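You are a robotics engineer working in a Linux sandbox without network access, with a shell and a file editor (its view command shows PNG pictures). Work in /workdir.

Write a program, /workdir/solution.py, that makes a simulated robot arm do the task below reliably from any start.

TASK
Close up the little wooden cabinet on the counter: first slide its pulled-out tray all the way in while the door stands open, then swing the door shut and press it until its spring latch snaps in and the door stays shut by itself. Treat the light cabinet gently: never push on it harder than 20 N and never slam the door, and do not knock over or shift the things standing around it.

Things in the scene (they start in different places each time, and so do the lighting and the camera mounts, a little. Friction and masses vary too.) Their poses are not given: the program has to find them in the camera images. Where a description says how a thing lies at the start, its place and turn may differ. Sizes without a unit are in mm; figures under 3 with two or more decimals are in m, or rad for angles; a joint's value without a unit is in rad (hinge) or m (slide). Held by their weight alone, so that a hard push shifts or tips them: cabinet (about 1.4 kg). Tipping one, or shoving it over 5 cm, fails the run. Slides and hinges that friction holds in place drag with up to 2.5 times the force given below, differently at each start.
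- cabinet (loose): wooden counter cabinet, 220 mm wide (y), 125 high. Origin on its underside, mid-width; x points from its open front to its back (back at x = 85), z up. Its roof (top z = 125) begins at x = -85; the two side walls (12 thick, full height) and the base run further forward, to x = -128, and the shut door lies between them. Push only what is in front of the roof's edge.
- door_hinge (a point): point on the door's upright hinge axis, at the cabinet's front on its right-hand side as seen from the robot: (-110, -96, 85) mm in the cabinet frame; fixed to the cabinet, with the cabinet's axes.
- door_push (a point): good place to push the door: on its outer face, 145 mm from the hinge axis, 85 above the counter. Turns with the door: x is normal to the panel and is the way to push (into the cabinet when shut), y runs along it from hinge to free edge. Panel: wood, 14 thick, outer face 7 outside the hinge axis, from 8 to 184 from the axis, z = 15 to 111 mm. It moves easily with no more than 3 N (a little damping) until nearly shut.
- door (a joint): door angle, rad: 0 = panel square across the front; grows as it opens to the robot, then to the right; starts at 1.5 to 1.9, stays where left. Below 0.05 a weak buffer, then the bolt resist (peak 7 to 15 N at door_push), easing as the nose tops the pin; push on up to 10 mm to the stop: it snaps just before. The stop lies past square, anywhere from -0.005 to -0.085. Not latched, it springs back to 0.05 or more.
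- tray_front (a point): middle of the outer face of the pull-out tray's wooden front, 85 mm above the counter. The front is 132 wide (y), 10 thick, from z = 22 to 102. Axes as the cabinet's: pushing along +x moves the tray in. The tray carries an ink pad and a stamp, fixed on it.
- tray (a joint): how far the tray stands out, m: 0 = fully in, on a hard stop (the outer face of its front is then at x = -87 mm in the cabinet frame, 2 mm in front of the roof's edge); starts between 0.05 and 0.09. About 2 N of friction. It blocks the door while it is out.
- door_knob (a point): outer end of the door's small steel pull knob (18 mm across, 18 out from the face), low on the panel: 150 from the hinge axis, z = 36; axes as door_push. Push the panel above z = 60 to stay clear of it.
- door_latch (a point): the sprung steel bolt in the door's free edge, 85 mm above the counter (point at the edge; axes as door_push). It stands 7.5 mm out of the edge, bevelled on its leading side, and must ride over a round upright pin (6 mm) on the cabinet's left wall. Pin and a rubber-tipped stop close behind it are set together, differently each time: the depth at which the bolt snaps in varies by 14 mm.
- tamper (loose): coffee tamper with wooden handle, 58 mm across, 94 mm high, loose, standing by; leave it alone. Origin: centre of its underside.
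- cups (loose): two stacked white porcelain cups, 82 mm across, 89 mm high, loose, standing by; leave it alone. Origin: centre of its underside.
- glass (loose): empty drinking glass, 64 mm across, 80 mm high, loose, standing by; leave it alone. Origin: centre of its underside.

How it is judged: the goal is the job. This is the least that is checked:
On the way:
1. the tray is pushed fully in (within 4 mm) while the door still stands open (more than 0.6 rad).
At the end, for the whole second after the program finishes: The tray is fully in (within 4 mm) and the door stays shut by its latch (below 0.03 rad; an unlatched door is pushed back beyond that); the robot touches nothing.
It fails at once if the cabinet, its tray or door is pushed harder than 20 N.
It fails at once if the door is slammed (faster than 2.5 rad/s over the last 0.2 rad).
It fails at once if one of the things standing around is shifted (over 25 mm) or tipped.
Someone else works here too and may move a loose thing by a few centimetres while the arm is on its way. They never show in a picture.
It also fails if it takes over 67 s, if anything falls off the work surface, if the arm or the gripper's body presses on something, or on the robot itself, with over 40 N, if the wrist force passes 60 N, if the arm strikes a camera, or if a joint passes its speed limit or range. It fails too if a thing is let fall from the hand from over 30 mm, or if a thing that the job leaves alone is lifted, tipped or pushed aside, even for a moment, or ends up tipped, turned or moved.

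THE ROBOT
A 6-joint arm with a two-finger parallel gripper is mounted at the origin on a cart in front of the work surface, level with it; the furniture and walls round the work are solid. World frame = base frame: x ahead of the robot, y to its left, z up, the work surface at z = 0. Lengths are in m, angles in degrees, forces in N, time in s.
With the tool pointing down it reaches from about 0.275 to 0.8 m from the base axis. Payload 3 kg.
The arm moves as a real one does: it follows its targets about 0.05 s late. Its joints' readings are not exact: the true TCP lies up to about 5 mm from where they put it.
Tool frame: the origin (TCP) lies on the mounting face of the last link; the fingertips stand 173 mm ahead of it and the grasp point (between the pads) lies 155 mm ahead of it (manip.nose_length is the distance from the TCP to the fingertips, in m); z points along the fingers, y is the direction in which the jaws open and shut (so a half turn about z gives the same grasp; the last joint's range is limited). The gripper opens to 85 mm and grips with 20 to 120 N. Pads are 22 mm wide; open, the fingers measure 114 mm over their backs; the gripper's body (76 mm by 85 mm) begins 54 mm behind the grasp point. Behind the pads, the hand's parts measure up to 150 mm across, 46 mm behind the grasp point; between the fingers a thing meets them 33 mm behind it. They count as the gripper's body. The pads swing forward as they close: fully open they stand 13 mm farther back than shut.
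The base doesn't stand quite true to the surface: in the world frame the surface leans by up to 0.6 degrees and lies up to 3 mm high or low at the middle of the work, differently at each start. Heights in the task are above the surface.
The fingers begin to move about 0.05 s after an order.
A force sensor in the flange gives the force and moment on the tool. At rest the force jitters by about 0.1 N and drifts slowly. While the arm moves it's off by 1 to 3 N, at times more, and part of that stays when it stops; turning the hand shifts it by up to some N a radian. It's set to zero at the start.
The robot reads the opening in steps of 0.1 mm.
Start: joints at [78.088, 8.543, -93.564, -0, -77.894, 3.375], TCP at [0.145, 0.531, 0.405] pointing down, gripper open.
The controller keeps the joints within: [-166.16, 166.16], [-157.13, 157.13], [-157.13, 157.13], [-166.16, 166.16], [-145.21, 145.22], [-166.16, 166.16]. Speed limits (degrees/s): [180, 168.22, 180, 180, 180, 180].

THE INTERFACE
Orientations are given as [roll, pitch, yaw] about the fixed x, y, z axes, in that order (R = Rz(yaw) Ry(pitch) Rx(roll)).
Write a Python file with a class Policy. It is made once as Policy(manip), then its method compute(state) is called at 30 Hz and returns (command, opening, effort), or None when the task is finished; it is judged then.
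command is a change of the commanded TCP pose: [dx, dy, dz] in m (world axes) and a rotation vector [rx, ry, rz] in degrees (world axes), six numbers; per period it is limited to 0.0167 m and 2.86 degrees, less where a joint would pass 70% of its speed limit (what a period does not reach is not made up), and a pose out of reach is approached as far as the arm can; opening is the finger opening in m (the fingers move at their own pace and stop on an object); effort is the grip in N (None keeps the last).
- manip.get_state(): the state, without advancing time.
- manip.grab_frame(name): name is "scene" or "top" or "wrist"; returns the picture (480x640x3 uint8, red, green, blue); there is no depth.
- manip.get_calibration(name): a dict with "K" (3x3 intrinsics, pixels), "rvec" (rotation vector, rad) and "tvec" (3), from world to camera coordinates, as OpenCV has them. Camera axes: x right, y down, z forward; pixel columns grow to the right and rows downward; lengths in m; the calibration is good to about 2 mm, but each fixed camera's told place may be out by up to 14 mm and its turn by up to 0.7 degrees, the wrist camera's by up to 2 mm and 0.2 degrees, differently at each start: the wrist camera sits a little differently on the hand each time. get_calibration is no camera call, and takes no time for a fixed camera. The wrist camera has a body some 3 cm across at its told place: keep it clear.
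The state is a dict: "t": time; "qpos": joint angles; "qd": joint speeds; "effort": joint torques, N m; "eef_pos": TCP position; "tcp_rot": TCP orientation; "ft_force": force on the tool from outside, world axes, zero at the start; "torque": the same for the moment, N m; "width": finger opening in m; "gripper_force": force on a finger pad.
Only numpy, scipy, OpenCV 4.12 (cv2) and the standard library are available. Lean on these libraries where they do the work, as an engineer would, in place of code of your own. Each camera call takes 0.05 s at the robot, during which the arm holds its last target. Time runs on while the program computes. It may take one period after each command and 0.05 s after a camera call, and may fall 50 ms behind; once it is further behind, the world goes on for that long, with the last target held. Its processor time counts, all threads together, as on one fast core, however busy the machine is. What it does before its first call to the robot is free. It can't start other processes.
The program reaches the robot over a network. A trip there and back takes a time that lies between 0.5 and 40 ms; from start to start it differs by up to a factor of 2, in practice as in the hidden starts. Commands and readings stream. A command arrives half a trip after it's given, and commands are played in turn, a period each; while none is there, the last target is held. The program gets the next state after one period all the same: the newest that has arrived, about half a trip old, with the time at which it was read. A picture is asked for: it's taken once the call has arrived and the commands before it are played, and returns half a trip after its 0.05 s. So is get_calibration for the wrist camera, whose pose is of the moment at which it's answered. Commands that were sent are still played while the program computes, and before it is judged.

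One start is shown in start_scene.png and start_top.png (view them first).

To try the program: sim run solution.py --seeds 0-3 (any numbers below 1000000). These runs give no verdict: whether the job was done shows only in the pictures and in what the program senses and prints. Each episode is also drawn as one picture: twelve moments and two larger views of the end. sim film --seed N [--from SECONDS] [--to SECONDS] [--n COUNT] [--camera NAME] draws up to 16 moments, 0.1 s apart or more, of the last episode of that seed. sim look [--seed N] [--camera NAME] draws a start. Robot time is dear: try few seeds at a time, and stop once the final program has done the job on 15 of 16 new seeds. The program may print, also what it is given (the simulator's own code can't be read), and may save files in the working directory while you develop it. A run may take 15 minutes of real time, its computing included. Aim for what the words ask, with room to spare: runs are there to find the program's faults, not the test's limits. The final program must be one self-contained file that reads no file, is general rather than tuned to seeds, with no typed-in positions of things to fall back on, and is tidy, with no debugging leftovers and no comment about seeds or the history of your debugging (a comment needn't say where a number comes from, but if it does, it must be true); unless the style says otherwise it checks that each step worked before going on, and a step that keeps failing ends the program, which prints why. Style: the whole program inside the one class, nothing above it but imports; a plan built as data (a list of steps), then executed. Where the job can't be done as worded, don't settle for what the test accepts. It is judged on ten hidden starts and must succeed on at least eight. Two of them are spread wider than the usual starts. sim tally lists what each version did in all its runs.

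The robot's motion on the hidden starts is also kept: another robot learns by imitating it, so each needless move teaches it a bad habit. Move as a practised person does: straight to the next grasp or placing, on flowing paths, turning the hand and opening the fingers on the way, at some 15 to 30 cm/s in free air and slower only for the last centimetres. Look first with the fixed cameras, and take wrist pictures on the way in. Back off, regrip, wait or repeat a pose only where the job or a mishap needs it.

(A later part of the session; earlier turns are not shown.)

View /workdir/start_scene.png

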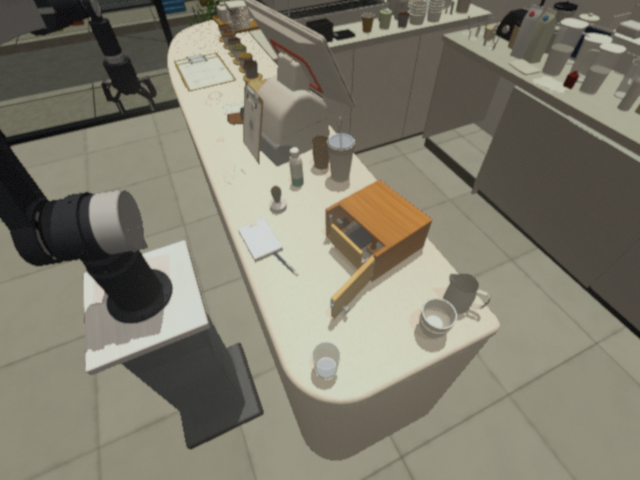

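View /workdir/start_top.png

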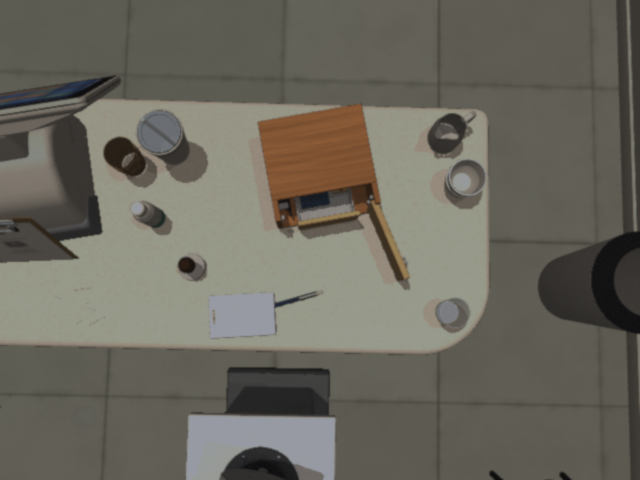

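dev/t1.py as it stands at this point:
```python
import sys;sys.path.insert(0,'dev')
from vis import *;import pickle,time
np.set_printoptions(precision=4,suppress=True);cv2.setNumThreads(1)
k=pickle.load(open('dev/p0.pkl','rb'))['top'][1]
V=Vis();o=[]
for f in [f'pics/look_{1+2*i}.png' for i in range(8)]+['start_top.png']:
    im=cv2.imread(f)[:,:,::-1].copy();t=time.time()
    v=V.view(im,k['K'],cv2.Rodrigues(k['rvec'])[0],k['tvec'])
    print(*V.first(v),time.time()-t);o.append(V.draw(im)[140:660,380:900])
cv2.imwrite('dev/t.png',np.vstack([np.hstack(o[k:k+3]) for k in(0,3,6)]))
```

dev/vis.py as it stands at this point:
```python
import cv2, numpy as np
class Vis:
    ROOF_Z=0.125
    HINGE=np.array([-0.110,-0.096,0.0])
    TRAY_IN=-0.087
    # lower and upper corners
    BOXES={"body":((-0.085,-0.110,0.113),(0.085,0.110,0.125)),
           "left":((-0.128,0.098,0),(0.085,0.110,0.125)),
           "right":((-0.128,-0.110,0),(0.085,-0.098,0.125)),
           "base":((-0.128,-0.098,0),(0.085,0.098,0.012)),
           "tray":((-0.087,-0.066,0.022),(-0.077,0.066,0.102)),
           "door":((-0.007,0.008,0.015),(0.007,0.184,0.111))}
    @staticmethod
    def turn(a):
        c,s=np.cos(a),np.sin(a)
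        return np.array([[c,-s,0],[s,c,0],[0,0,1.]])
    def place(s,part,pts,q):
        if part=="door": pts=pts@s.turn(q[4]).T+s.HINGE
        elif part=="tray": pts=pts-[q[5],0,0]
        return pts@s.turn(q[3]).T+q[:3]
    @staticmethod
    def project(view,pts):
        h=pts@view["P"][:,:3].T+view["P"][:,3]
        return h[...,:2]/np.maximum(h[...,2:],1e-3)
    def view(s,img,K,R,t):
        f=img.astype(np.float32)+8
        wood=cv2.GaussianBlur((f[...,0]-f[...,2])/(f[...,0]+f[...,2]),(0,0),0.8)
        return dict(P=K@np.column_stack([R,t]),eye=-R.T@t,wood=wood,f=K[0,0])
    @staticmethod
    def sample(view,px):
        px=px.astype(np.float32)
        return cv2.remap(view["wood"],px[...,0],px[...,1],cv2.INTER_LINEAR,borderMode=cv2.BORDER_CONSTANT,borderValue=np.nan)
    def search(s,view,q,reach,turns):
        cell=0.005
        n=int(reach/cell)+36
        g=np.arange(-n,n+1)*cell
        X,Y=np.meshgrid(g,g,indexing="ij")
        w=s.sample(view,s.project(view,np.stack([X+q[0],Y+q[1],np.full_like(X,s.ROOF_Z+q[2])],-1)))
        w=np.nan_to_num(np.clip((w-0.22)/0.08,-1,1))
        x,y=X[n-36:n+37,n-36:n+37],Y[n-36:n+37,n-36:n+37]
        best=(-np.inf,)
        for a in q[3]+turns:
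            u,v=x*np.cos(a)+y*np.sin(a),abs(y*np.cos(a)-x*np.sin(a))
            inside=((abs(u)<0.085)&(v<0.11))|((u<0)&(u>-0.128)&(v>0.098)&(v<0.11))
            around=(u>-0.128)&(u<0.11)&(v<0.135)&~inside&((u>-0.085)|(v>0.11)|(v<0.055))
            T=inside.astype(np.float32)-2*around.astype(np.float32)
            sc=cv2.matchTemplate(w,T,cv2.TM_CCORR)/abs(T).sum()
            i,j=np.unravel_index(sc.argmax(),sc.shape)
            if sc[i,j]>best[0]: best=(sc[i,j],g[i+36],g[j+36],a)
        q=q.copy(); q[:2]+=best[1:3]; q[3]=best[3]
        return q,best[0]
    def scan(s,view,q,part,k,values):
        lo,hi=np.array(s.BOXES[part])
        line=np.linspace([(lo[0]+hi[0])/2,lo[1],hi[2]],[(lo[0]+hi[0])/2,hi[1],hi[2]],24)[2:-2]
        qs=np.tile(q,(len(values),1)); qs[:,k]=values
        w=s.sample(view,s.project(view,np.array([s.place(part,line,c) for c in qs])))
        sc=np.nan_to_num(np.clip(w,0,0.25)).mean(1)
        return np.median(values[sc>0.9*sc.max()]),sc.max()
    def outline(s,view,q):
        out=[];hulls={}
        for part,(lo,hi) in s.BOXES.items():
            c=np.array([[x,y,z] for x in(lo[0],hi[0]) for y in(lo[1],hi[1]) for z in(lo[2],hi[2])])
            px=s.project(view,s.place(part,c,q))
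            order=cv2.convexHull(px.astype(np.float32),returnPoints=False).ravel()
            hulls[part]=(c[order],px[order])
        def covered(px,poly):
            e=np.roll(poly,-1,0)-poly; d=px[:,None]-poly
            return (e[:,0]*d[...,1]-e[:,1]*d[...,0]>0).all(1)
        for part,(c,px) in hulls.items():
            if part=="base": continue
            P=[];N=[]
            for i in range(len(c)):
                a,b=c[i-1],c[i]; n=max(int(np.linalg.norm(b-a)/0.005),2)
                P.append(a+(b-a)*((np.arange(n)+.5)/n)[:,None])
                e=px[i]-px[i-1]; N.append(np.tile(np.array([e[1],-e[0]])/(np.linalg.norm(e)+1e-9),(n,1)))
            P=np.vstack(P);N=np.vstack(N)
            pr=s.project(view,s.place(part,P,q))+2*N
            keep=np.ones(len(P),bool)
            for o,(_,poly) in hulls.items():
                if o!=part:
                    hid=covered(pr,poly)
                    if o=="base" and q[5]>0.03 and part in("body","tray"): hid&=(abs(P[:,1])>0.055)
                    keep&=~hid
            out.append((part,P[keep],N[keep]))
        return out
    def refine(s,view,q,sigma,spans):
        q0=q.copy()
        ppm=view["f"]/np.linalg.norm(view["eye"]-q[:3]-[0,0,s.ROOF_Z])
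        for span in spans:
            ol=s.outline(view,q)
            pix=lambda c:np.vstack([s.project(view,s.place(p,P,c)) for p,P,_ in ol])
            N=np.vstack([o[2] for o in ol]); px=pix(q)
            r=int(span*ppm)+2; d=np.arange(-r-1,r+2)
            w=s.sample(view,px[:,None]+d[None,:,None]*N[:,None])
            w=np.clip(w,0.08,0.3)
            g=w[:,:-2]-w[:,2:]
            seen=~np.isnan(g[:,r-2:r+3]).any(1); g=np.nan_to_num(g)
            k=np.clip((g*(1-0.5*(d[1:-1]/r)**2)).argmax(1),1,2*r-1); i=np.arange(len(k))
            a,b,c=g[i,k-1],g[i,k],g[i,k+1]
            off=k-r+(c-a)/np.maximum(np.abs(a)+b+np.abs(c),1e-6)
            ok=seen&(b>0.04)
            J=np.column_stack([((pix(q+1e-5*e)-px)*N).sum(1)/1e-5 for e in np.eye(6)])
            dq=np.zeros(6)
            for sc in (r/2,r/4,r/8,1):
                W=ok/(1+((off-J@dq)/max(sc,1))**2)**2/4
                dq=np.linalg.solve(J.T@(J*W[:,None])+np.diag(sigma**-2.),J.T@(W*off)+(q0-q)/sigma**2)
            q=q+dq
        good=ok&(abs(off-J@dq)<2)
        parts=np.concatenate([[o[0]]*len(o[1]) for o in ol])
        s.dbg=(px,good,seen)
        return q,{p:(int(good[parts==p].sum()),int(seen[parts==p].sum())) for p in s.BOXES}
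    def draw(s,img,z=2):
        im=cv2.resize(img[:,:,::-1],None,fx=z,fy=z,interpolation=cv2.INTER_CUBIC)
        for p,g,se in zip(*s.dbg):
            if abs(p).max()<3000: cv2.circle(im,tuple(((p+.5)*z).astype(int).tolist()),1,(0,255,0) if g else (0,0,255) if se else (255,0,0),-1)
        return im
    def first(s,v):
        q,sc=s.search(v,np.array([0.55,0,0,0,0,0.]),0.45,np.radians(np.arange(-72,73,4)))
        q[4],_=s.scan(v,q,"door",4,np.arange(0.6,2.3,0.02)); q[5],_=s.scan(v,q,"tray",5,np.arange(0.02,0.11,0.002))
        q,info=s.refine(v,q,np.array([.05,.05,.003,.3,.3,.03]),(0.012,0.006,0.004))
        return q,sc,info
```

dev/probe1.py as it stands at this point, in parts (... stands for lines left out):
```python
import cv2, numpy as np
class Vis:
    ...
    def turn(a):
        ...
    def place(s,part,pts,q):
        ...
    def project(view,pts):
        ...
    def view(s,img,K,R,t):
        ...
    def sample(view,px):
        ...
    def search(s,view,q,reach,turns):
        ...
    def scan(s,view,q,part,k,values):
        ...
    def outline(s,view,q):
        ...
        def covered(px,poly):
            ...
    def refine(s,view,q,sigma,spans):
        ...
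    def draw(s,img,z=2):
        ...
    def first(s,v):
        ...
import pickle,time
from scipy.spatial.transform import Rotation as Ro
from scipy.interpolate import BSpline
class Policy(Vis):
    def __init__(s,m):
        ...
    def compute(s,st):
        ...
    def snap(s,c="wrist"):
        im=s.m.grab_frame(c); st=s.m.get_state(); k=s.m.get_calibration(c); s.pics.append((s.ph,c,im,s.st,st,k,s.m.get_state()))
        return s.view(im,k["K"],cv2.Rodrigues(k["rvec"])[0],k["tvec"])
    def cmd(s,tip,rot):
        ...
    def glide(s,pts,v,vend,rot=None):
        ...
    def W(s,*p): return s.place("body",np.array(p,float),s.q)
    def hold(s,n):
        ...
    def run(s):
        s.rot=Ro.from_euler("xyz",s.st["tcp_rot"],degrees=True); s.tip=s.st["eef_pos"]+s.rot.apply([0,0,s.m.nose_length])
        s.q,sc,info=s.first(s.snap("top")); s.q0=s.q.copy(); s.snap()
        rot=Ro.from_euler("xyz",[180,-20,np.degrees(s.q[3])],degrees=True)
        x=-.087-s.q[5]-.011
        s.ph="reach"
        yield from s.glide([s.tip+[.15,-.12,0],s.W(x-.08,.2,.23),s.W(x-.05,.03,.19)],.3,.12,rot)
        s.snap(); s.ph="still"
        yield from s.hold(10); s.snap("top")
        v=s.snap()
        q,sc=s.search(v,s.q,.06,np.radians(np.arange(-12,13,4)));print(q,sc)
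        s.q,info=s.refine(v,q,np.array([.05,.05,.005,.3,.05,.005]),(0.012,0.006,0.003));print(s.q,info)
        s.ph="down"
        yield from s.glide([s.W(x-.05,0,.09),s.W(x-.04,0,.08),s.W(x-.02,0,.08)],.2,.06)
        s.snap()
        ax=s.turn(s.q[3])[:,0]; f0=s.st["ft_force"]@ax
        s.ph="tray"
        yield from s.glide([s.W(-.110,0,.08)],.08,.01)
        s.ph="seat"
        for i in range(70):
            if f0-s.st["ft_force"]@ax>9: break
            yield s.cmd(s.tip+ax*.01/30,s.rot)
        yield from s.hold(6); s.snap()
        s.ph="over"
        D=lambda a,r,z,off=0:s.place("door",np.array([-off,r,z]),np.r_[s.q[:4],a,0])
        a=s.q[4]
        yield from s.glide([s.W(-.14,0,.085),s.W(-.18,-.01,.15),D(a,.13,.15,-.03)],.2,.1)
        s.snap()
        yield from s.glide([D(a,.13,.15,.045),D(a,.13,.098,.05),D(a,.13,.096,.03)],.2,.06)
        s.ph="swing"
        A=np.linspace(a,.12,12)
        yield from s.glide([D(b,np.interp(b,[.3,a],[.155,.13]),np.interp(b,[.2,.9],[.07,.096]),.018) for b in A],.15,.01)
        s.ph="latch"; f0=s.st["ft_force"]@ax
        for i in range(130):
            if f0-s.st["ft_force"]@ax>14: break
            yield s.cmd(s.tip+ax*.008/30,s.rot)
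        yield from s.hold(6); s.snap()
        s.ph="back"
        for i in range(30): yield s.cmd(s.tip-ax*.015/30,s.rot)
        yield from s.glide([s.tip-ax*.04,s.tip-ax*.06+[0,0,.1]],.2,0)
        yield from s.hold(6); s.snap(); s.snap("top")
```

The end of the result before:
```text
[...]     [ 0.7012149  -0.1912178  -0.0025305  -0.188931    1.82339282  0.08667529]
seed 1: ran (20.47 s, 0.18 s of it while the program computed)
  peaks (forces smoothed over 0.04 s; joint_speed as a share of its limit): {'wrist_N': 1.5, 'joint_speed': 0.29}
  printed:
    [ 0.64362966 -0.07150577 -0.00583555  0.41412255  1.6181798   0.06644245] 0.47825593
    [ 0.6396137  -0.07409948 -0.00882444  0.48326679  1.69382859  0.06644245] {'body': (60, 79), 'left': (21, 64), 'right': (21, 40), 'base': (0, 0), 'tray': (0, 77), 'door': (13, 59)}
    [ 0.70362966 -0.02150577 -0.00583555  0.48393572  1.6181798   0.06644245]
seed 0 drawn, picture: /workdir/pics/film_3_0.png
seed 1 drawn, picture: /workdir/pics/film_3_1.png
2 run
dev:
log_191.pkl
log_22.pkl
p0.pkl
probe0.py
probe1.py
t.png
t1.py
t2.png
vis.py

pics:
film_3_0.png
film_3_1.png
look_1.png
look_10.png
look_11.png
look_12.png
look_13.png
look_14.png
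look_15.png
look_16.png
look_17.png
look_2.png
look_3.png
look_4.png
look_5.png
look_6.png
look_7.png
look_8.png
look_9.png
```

```bash
cd /workdir; python3 -c "
import pickle,cv2,numpy as np
o=[]
for n in(191,22):
    L,P,q=pickle.load(open(f'dev/log_{n}.pkl','rb'));print([(p[0],p[1]) for p in P])
    o+=[P[i][2][:,:,::-1] for i in (2,3,4,5,7,9)]
cv2.imwrite('dev/t.png',np.vstack([np.hstack(o[k:k+3]) for k in(0,3,6,9)]))
"
```

View /workdir/dev/t.png

View /workdir/pics/film_3_0.png

```text
[('', 'top'), ('', 'wrist'), ('reach', 'wrist'), ('still', 'top'), ('still', 'wrist'), ('down', 'wrist'), ('seat', 'wrist'), ('over', 'wrist'), ('latch', 'wrist'), ('back', 'wrist'), ('back', 'top')]
[('', 'top'), ('', 'wrist'), ('reach', 'wrist'), ('still', 'top'), ('still', 'wrist'), ('down', 'wrist'), ('seat', 'wrist'), ('over', 'wrist'), ('latch', 'wrist'), ('back', 'wrist'), ('back', 'top')]
```

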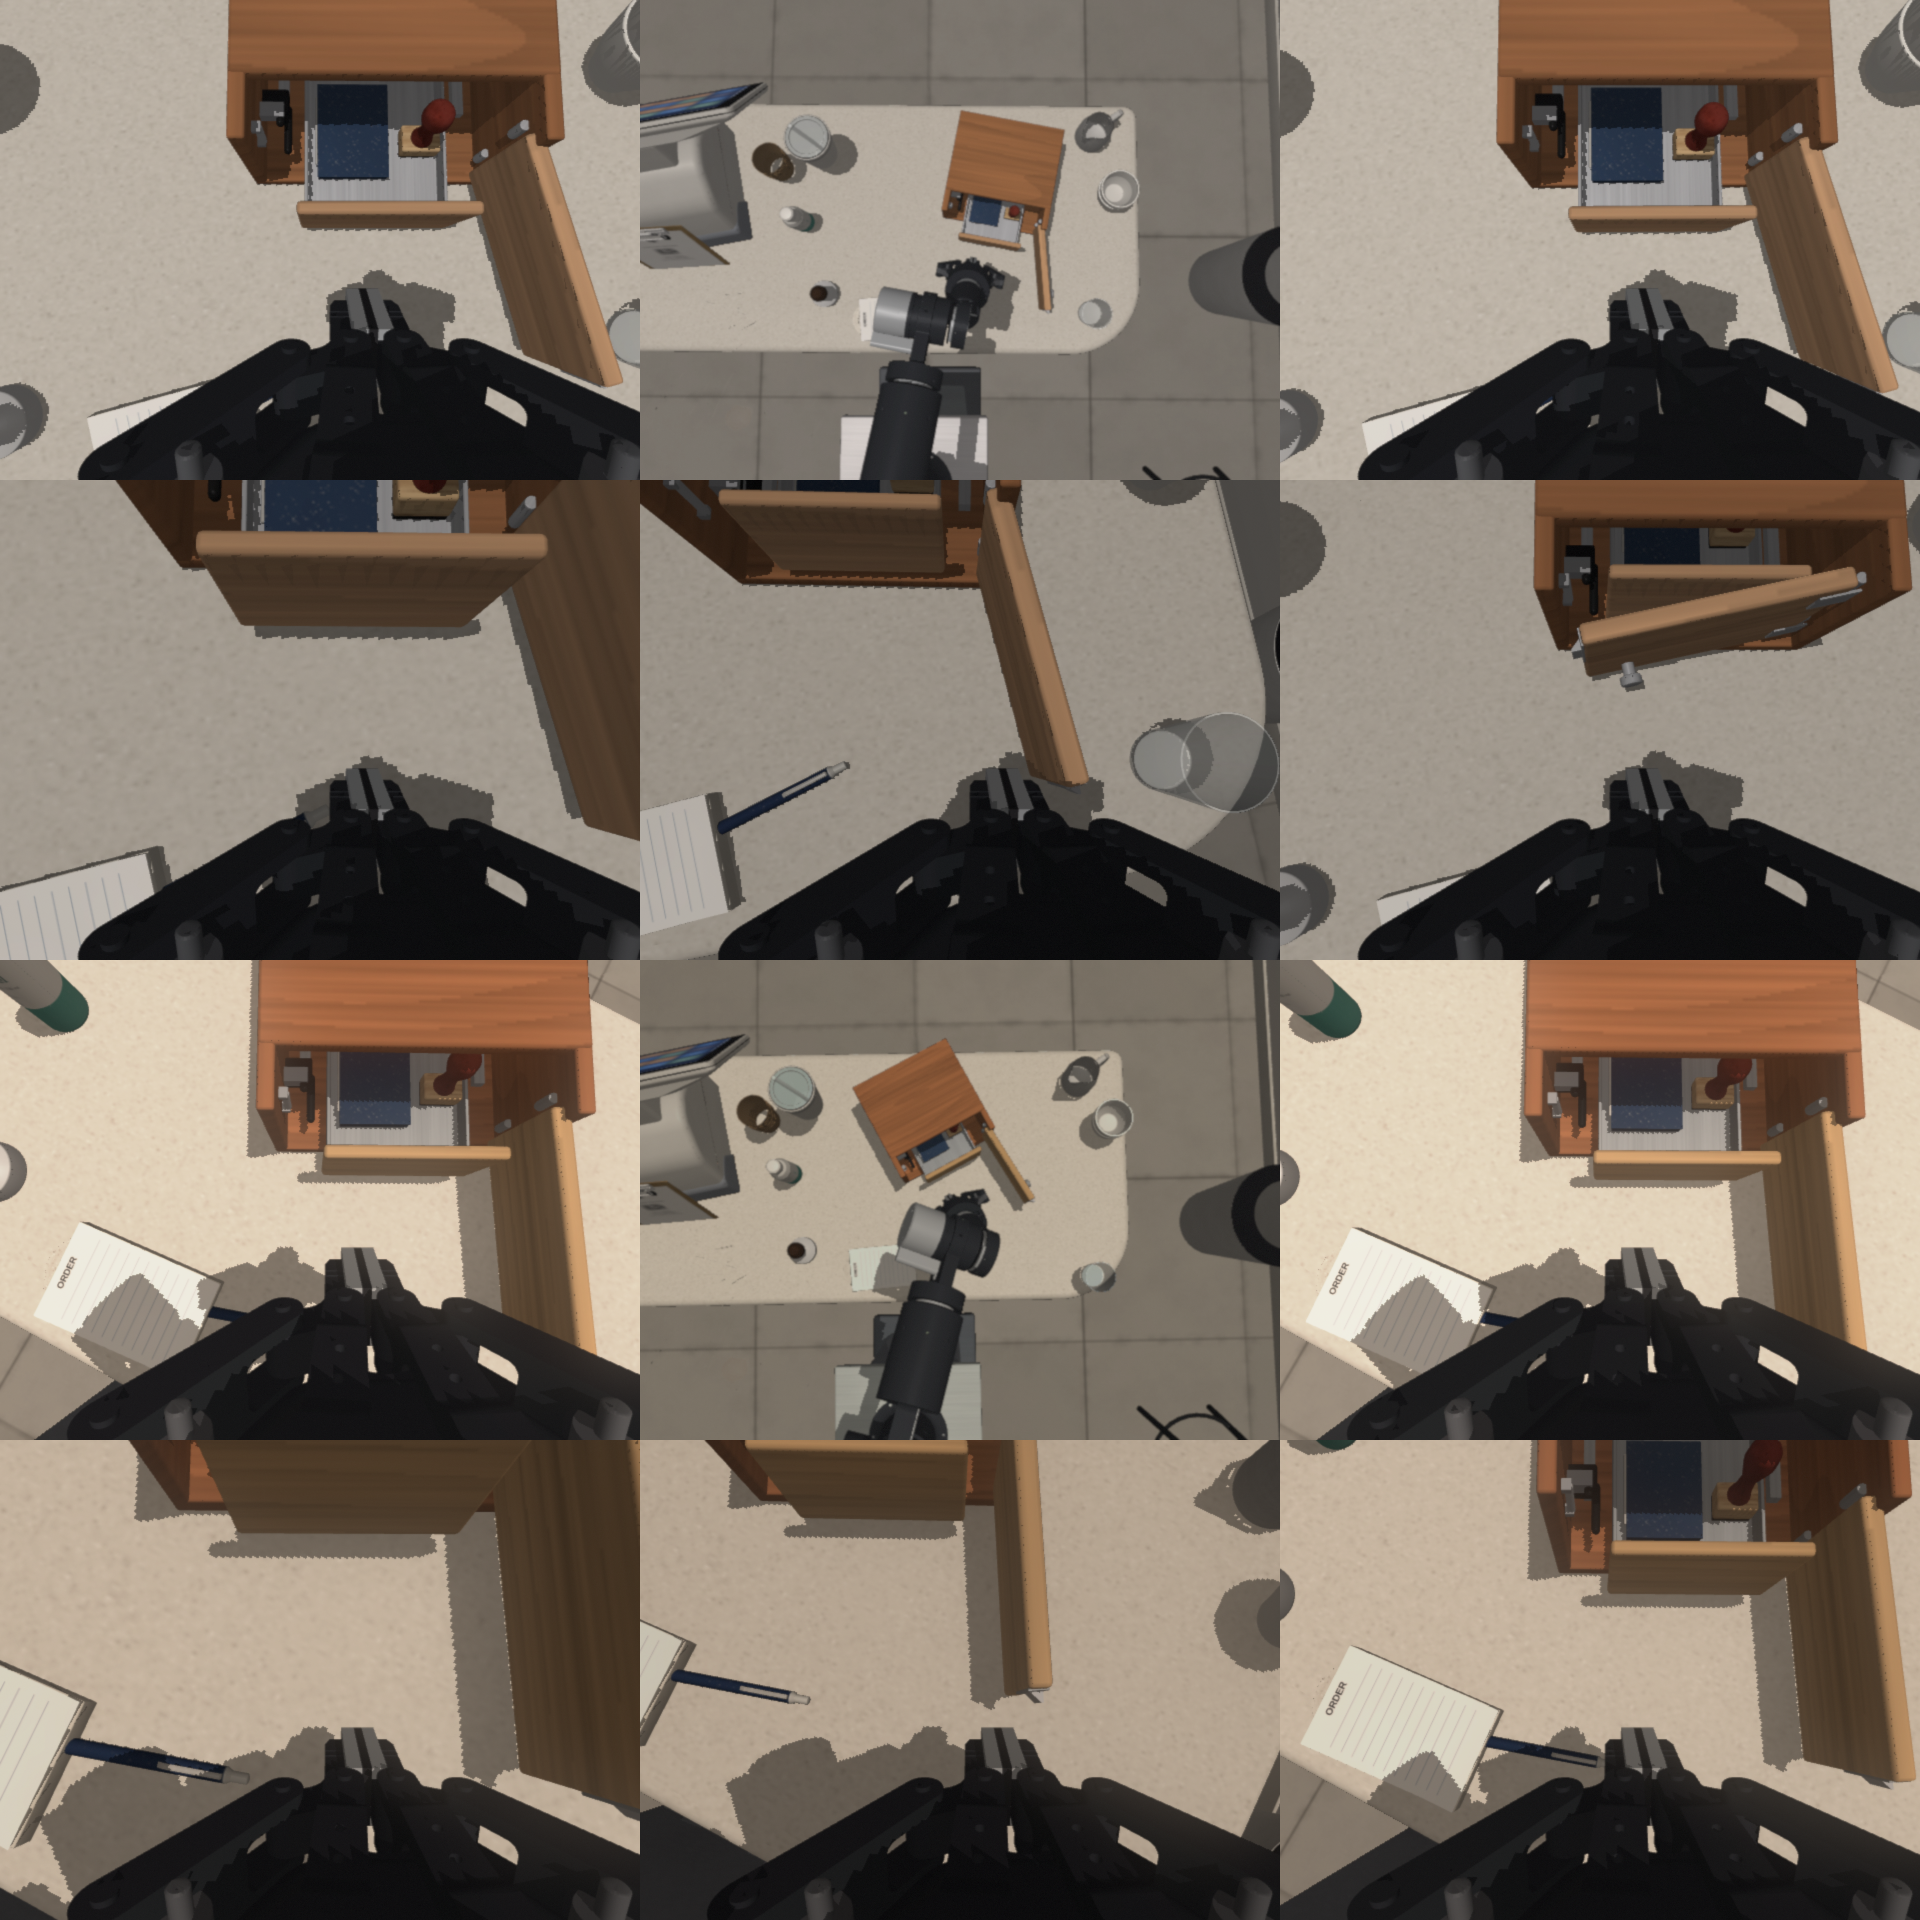

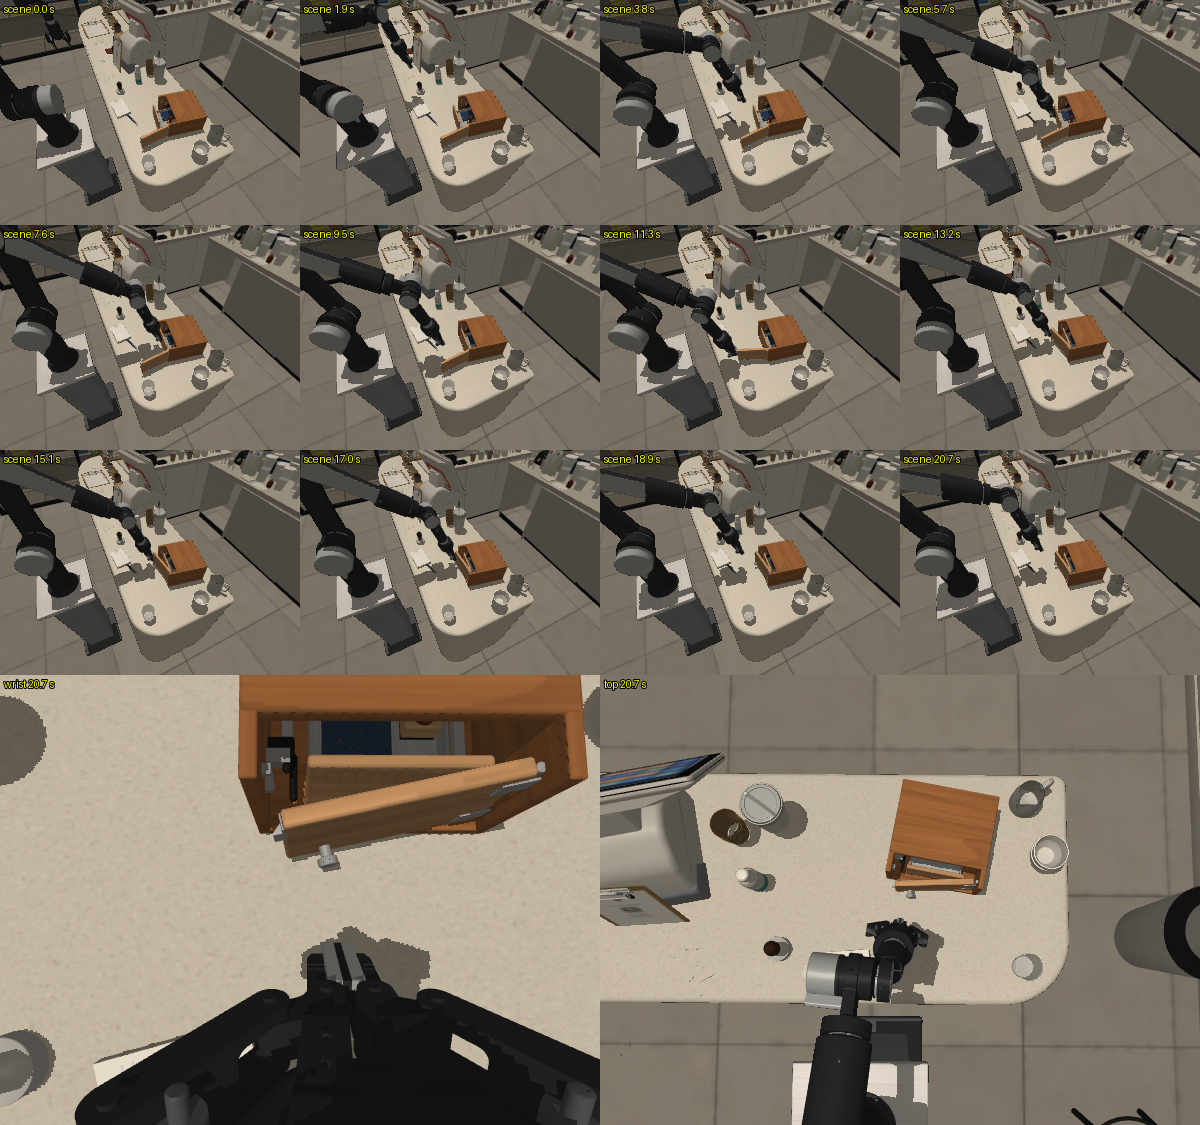

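```bash
cd /workdir; python3 - <<'E'
s=open('dev/vis.py').read()
a=s.index('    def search');b=s.index('    def scan')
s=s[:a]+'''    def corners(s,box):
        return np.array(np.meshgrid(*zip(*box))).reshape(3,-1).T
    def search(s,view,q,reach,turns,parts):
        cell,half=0.005,64
        n=int(reach/cell)+half
        g=np.arange(-n,n+1)*cell
        X,Y=np.meshgrid(g,g)
        level=s.ROOF_Z+q[2]
        w=s.sample(view,s.project(view,np.stack([X+q[0],Y+q[1],np.full_like(X,level)],-1)))
        w=np.nan_to_num(np.clip((w-0.22)/0.05,-1,1))
        eye=view["eye"]
        best=(-np.inf,)
        for a in turns:
            c=q+[0,0,0,a,0,0]
            T=np.zeros((2*half+1,)*2,np.float32)
            for part in parts:
                p=s.place(part,s.corners(s.BOXES[part]),c)-eye
                p=(eye+p*(level-eye[2])/p[:,2:]-c[:3])[:,:2]/cell+half
                cv2.fillConvexPoly(T,cv2.convexHull(np.rint(p).astype(np.int32)),-1 if part=="bed" else 1)
            sc=cv2.matchTemplate(w,T,cv2.TM_CCORR)/abs(T).sum()
            _,top,_,(i,j)=cv2.minMaxLoc(sc)
            if top>best[0]: best=(top,c+[g[i+half],g[j+half],0,0,0,0])
        return best[1],best[0]
'''+s[b:]
s=s.replace('''           "tray":''','''           "bed":((-0.077,-0.056,0.03),(0.06,0.056,0.045)),
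           "tray":''').replace('elif part=="tray"','elif part in("tray","bed")').replace('np.arange(-72,73,4)))','np.arange(-72,73,4)),("base","left","right","bed","body"))')
s=s.replace('if part=="base": continue','if part in("base","bed"): continue').replace('''                if o!=part:
                    hid=covered(pr,poly)
                    if o=="base" and q[5]>0.03 and part in("body","tray"): hid&=(abs(P[:,1])>0.055)
''','''                if o not in(part,"bed"):
                    hid=covered(pr,poly)
                    if o=="base": hid&=~covered(pr,hulls["bed"][1])
''')
open('dev/vis.py','w').write(s)
E
cat > dev/t2.py <<'E'
import sys;sys.path.insert(0,'dev')
from vis import *;import pickle,time
from scipy.spatial.transform import Rotation as Ro
np.set_printoptions(precision=4,suppress=True,linewidth=200);cv2.setNumThreads(1)
V=Vis();o=[]
ALL=("base","left","right","bed","body","tray","door")
def pose(st): return Ro.from_euler('xyz',st['tcp_rot'],degrees=True).as_matrix(),st['eef_pos']
for n in(191,22):
    L,P,_=pickle.load(open(f'dev/log_{n}.pkl','rb'))
    mk=lambda p:V.view(p[2][:275] if p[1]=='wrist' else p[2],p[5]['K'],cv2.Rodrigues(p[5]['rvec'])[0],p[5]['tvec'])
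    q0,sc,_=V.first(mk(P[0]));print(q0,sc)
    for p in P:
        if p[1]=='wrist':
            v=mk(p);print(p[0],[round(p[i]['t'],3) for i in(3,4,6)],[pose(p[i])[0].T@(v['eye']-pose(p[i])[1]) for i in(3,4,6)])
    for i in(2,4,5):
        t=time.time();v=mk(P[i])
        q,sc=V.search(v,q0,.07,np.radians(np.arange(-12,13,4)),ALL)
        q2,info=V.refine(v,q,np.array([.05,.05,.005,.3,.05,.005]),(0.015,0.006,0.003));print(q,sc,q2,info,time.time()-t)
        o.append(V.draw(P[i][2],1))
    v=mk(P[4]);qr=V.refine(v,V.search(v,q0,.07,np.radians(np.arange(-12,13,4)),ALL)[0],np.array([.05,.05,.005,.3,.05,.005]),(0.015,0.006,0.003))[0]
    E=[]
    for k in range(40):
        d=np.r_[np.random.uniform(-.055,.055,2),0,np.random.uniform(-.2,.2),0,0]
        q,sc=V.search(v,qr+d,.07,np.radians(np.arange(-12,13,4)),ALL)
        E.append(V.refine(v,q,np.array([.05,.05,.005,.3,.05,.005]),(0.015,0.006,0.003))[0]-qr)
    print('max',np.abs(E).max(0))
cv2.imwrite('dev/t.png',np.vstack([np.hstack(o[k:k+3]) for k in(0,3)]))
E
python3 dev/t2.py; cp dev/t.png dev/t2.png; python3 dev/t1.py | cut -c1-70
```

View /workdir/dev/t2.png

```text
[ 0.7012 -0.1912 -0.0025 -0.1891  1.824   0.0866] 0.6678868532180786
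 [0.0, 0.183, 0.192] [array([ 0.0693, -0.0149,  0.0313]), array([ 0.0693, -0.0149,  0.0313]), array([ 0.0693, -0.0149,  0.0313])]
reach [3.025, 3.083, 3.092] [array([ 0.07  , -0.0072,  0.0336]), array([ 0.0694, -0.0143,  0.0315]), array([ 0.0693, -0.0149,  0.0313])]
still [3.425, 3.542, 3.55] [array([ 0.0695, -0.0152,  0.0318]), array([ 0.0693, -0.0149,  0.0313]), array([ 0.0693, -0.0149,  0.0313])]
down [4.583, 4.642, 4.65] [array([ 0.0746, -0.0144,  0.0332]), array([ 0.0698, -0.0148,  0.0314]), array([ 0.0693, -0.0149,  0.0313])]
seat [8.45, 8.508, 8.517] [array([ 0.0693, -0.0149,  0.0313]), array([ 0.0693, -0.0149,  0.0313]), array([ 0.0693, -0.0149,  0.0313])]
over [9.783, 9.842, 9.85] [array([ 0.0656, -0.0089,  0.03  ]), array([ 0.0691, -0.0144,  0.0312]), array([ 0.0693, -0.0149,  0.0313])]
latch [17.083, 17.142, 17.15] [array([ 0.0693, -0.0149,  0.0313]), array([ 0.0693, -0.0149,  0.0313]), array([ 0.0693, -0.0149,  0.0313])]
back [19.317, 19.375, 19.392] [array([ 0.0695, -0.0151,  0.0311]), array([ 0.0694, -0.0149,  0.0313]), array([ 0.0693, -0.0148,  0.0313])]
[ 0.6912 -0.2012 -0.0025 -0.2589  1.824   0.0866] 0.3223191499710083 [ 0.6933 -0.1965 -0.008  -0.1856  1.816   0.0896] {'body': (39, 39), 'left': (45, 45), 'right': (18, 22), 'base': (0, 0), 'bed': (0, 0), 'tray': (82, 82), 'door': (33, 34)} 0.06462764739990234
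[ 0.6962 -0.1862 -0.0025 -0.1891  1.824   0.0866] 0.3349112570285797 [ 0.6937 -0.1887 -0.0063 -0.1798  1.8151  0.0893] {'body': (40, 40), 'left': (46, 46), 'right': (19, 23), 'base': (0, 0), 'bed': (0, 0), 'tray': (82, 82), 'door': (31, 32)} 0.0642242431640625
[ 0.6912 -0.1962 -0.0025 -0.1891  1.824   0.0866] 0.050707120448350906 [ 0.6965 -0.1916 -0.0069 -0.1847  1.8503  0.0856] {'body': (0, 0), 'left': (16, 19), 'right': (0, 0), 'base': (0, 0), 'bed': (0, 0), 'tray': (65, 65), 'door': (16, 22)} 0.06524372100830078
max [0.0001 0.0001 0.0001 0.0005 0.0013 0.0002]
[ 0.7036 -0.0215 -0.0058  0.4841  1.6185  0.0663] 0.6745200753211975
 [0.0, 0.167, 0.175] [array([ 0.0693, -0.0149,  0.0313]), array([ 0.0693, -0.0149,  0.0313]), array([ 0.0693, -0.0149,  0.0313])]
reach [2.942, 3.008, 3.017] [array([ 0.0699, -0.0071,  0.0337]), array([ 0.0693, -0.0149,  0.0313]), array([ 0.0693, -0.0153,  0.0311])]
still [3.35, 3.475, 3.483] [array([ 0.07  , -0.0145,  0.031 ]), array([ 0.0693, -0.0149,  0.0314]), array([ 0.0693, -0.0149,  0.0313])]
down [4.642, 4.7, 4.708] [array([ 0.0744, -0.0143,  0.0326]), array([ 0.0698, -0.0148,  0.0313]), array([ 0.0693, -0.0149,  0.0313])]
seat [8.242, 8.308, 8.317] [array([ 0.0693, -0.0149,  0.0313]), array([ 0.0693, -0.0149,  0.0313]), array([ 0.0693, -0.0149,  0.0313])]
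over [9.55, 9.617, 9.625] [array([ 0.0651, -0.0093,  0.0303]), array([ 0.0693, -0.0149,  0.0313]), array([ 0.0696, -0.0152,  0.0313])]
latch [16.725, 16.783, 16.792] [array([ 0.0693, -0.0149,  0.0313]), array([ 0.0693, -0.0149,  0.0313]), array([ 0.0693, -0.0149,  0.0313])]
back [18.958, 19.025, 19.033] [array([ 0.0695, -0.0147,  0.0311]), array([ 0.0693, -0.0149,  0.0313]), array([ 0.0693, -0.0149,  0.0313])]
[ 0.7136 -0.0365 -0.0058  0.4841  1.6185  0.0663] 0.34843236207962036 [ 0.7181 -0.0408 -0.0104  0.4761  1.6348  0.0696] {'body': (40, 42), 'left': (45, 47), 'right': (21, 25), 'base': (0, 0), 'bed': (0, 0), 'tray': (67, 68), 'door': (27, 28)} 0.06605410575866699
[ 0.7136 -0.0315 -0.0058  0.4841  1.6185  0.0663] 0.3683752119541168 [ 0.7141 -0.0352 -0.0087  0.4802  1.6324  0.0695] {'body': (40, 42), 'left': (43, 48), 'right': (22, 26), 'base': (0, 0), 'bed': (0, 0), 'tray': (68, 69), 'door': (25, 26)} 0.06672835350036621
[ 0.7136 -0.0315 -0.0058  0.4841  1.6185  0.0663] 0.08624542504549026 [ 0.7171 -0.036  -0.0039  0.4745  1.6368  0.0658] {'body': (0, 0), 'left': (13, 15), 'right': (0, 0), 'base': (0, 0), 'bed': (0, 0), 'tray': (34, 34), 'door': (24, 24)} 0.06617903709411621
max [0.0003 0.0002 0.0001 0.0012 0.0024 0.0003]
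[ 0.7012 -0.1912 -0.0025 -0.1891  1.8248  0.0867] 0.6677324771881104 {
[ 0.7455 -0.0106  0.0029  0.4975  1.628   0.0656] 0.7269158363342285 {
[ 0.71   -0.075  -0.0065 -0.0683  1.7449  0.074 ] 0.6526429057121277 {
[ 0.6619 -0.1216 -0.0046  0.2898  1.4903  0.0647] 0.6115884184837341 {
[ 0.7239  0.0038 -0.0048  0.2046  1.7405  0.0647] 0.6529057621955872 {
[ 0.728  -0.0626 -0.0029 -0.0887  1.5127  0.0572] 0.6097715497016907 {
[ 0.6962 -0.1011 -0.0012  0.1413  1.8599  0.0725] 0.5417367219924927 {
[ 0.7185 -0.0729  0.0002 -0.0502  1.6302  0.0833] 0.6937382221221924 {
[ 0.7172 -0.0904 -0.0013  0.18    1.7783  0.0558] 0.6698364615440369 {
```

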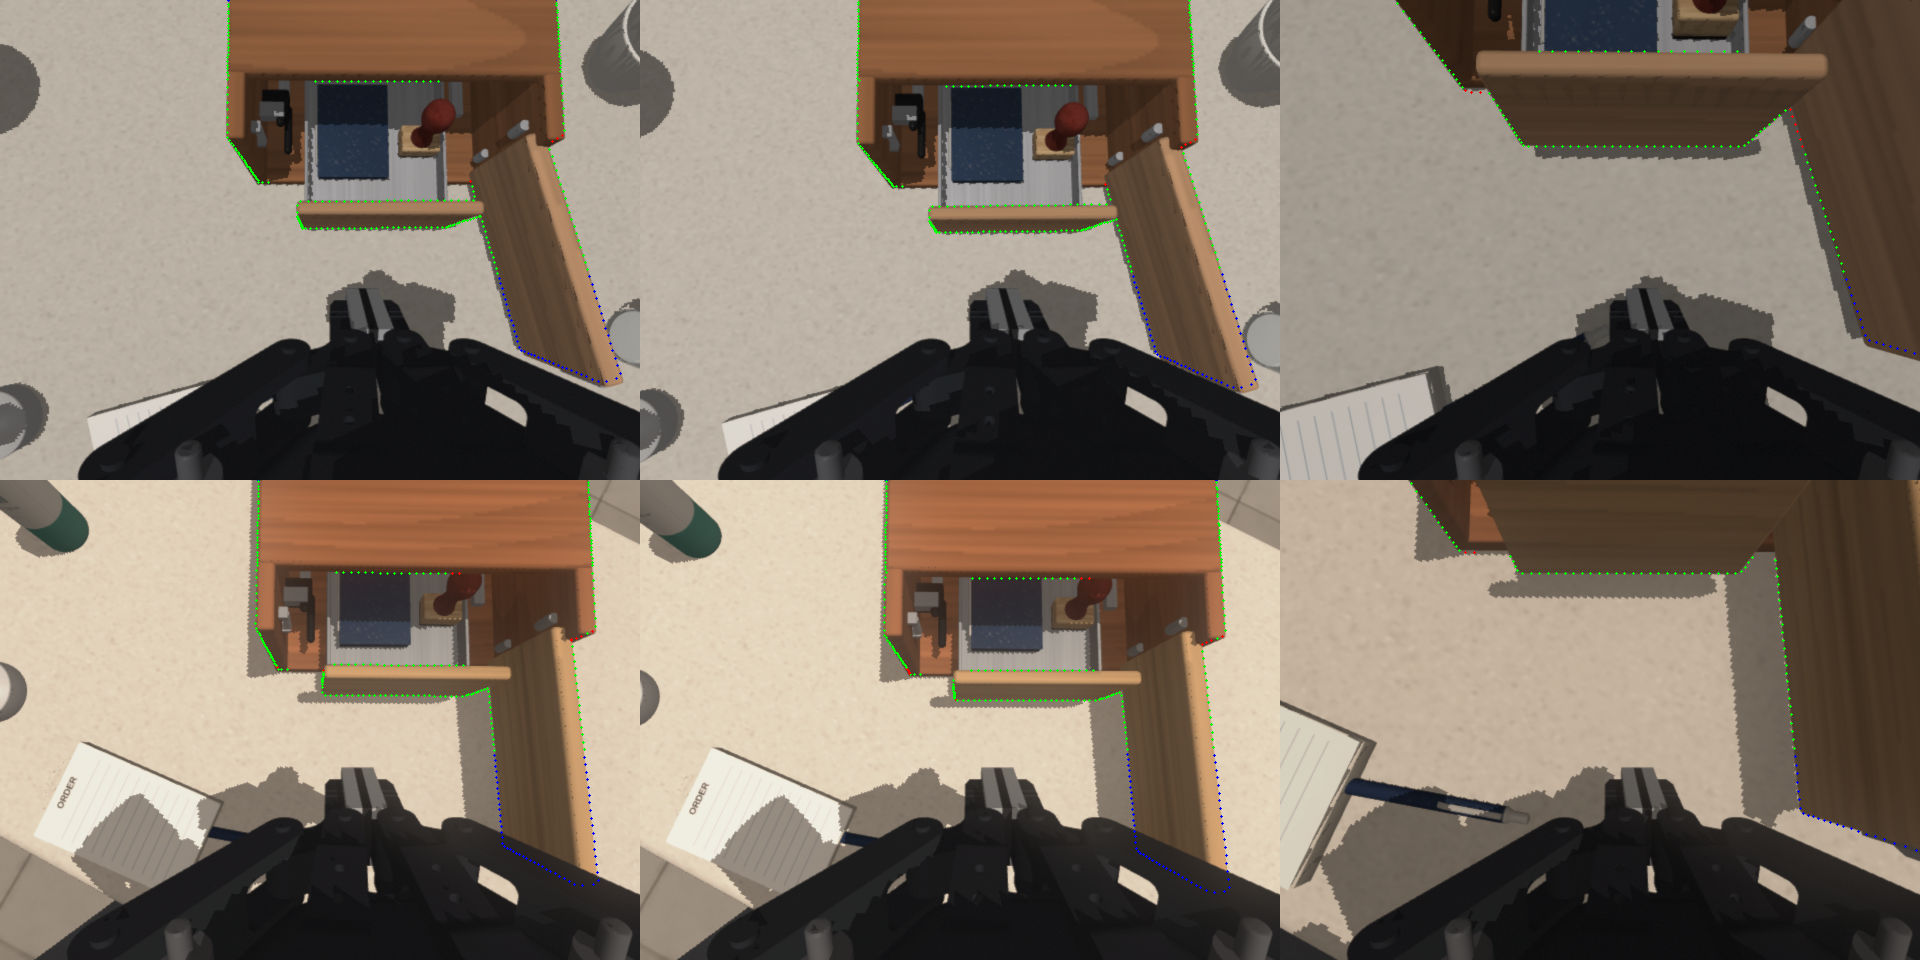

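```bash
cd /workdir; python3 - <<'E'
p=open('dev/probe1.py').read()
p=open('dev/vis.py').read()+p[p.index('\nimport pickle'):]
p=p.replace('np.radians(np.arange(-12,13,4)));print','np.radians(np.arange(-12,13,6)),("base","left","right","bed","body","tray","door"));q[2]=0;print').replace('return s.view(im,','return s.view(im[:275] if c=="wrist" else im,').replace('s.ph="down"','s.ph="down"; s.q[2]=0')
open('dev/probe1.py','w').write(p)
E
sim run dev/probe1.py --seeds 2-3
cat > dev/plot.py <<'E'
import pickle,sys,cv2,numpy as np
from scipy.spatial.transform import Rotation as Ro
def panel(xs,ys,title,W=900,H=330):
    im=np.full((H,W,3),255,np.uint8)
    x0,x1=min(map(np.min,xs)),max(map(np.max,xs));y0,y1=-4,20
    X=lambda x:(40+(x-x0)/(x1-x0+1e-9)*(W-50));Y=lambda y:(H-20-(y-y0)/(y1-y0)*(H-40))
    for y in range(-4,21,2): cv2.line(im,(40,int(Y(y))),(W,int(Y(y))),(220,)*3);cv2.putText(im,str(y),(5,int(Y(y))+4),0,.4,0)
    for x in np.linspace(x0,x1,11): cv2.line(im,(int(X(x)),20),(int(X(x)),H-20),(220,)*3);cv2.putText(im,'%.1f'%x,(int(X(x))-15,H-5),0,.4,0)
    for x,y,c in zip(xs,ys,[(0,0,255),(0,160,0),(255,0,0),(0,0,0)]):
        P=np.column_stack([X(x),Y(y)]).astype(np.int32);cv2.polylines(im,[P],False,c)
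        for p in P: cv2.circle(im,tuple(p.tolist()),1,c,-1)
    cv2.putText(im,title,(50,14),0,.5,0);return im
def load(f):
    L,P,q=pickle.load(open(f,'rb'))[:3]
    R=Ro.from_euler('z',q[3]).as_matrix()
    ph=np.array([l[0] for l in L]);t=np.array([l[1]['t'] for l in L]);F=-np.array([l[1]['ft_force'] for l in L])@R
    tip=(np.array([l[1]['eef_pos']+Ro.from_euler('xyz',l[1]['tcp_rot'],degrees=True).apply([0,0,.1734]) for l in L])-[*q[:2],0])@R*1e3
    cmd=(np.array([l[2] for l in L])-[*q[:2],0])@R*1e3
    return ph,t,F,tip,cmd
if __name__=='__main__':
    rows=[]
    for f in sys.argv[1:]:
        ph,t,F,tip,cmd=load(f)
        a=np.isin(ph,['tray','seat']);b=np.isin(ph,['latch','back'])&(tip[:,0]>-150)
        rows.append(np.hstack([panel([t]*3,F.T,f),panel([t[b]]*4,list(F[b].T)+[(cmd-tip)[b,0]*5],'latch vs t')]))
        rows.append(np.hstack([panel([tip[a,0]]*3,F[a].T,'tray'),panel([tip[b,0]]*3,F[b].T,'latch')]))
    cv2.imwrite('dev/t.png',np.vstack(rows))
E
python3 dev/plot.py $(ls -t dev/log_*.pkl | head -2)
```

View /workdir/dev/t.png

```text
seed 2: ran (19.15 s, 0.1 s of it while the program computed)
  peaks (forces smoothed over 0.04 s; joint_speed as a share of its limit): {'wrist_N': 11.54, 'joint_speed': 0.24}
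  printed:
    [ 0.6847361  -0.10086153  0.         -0.19919341  1.74332456  0.07772508] 0.3725225329399109
    [ 0.68702882 -0.09385032 -0.00857347 -0.09352203  1.72959267  0.08157939] {'body': (47, 47), 'left': (49, 49), 'right': (23, 26), 'base': (0, 0), 'bed': (0, 0), 'tray': (79, 79), 'door': (21, 26)}
    [ 6.99736104e-01 -9.08615304e-02 -2.98987279e-04 -9.44736578e-02
      1.74332456e+00  7.77250839e-02]
seed 3: ran (18.92 s, 0.13 s of it while the program computed)
  peaks (forces smoothed over 0.04 s; joint_speed as a share of its limit): {'wrist_N': 15.95, 'joint_speed': 0.34}
  printed:
    [ 0.63822806 -0.13793903  0.          0.16021392  1.53056591  0.06606971] 0.3410772383213043
    [ 0.63867122 -0.13028551 -0.00786475  0.25187584  1.53336777  0.06780213] {'body': (40, 43), 'left': (47, 47), 'right': (25, 27), 'base': (0, 0), 'bed': (0, 0), 'tray': (52, 70), 'door': (27, 27)}
    [ 0.63822806 -0.14293903 -0.00482416  0.26493367  1.53056591  0.06606971]
seed 2 drawn, picture: /workdir/pics/film_5_2.png
seed 3 drawn, picture: /workdir/pics/film_5_3.png
2 run
```

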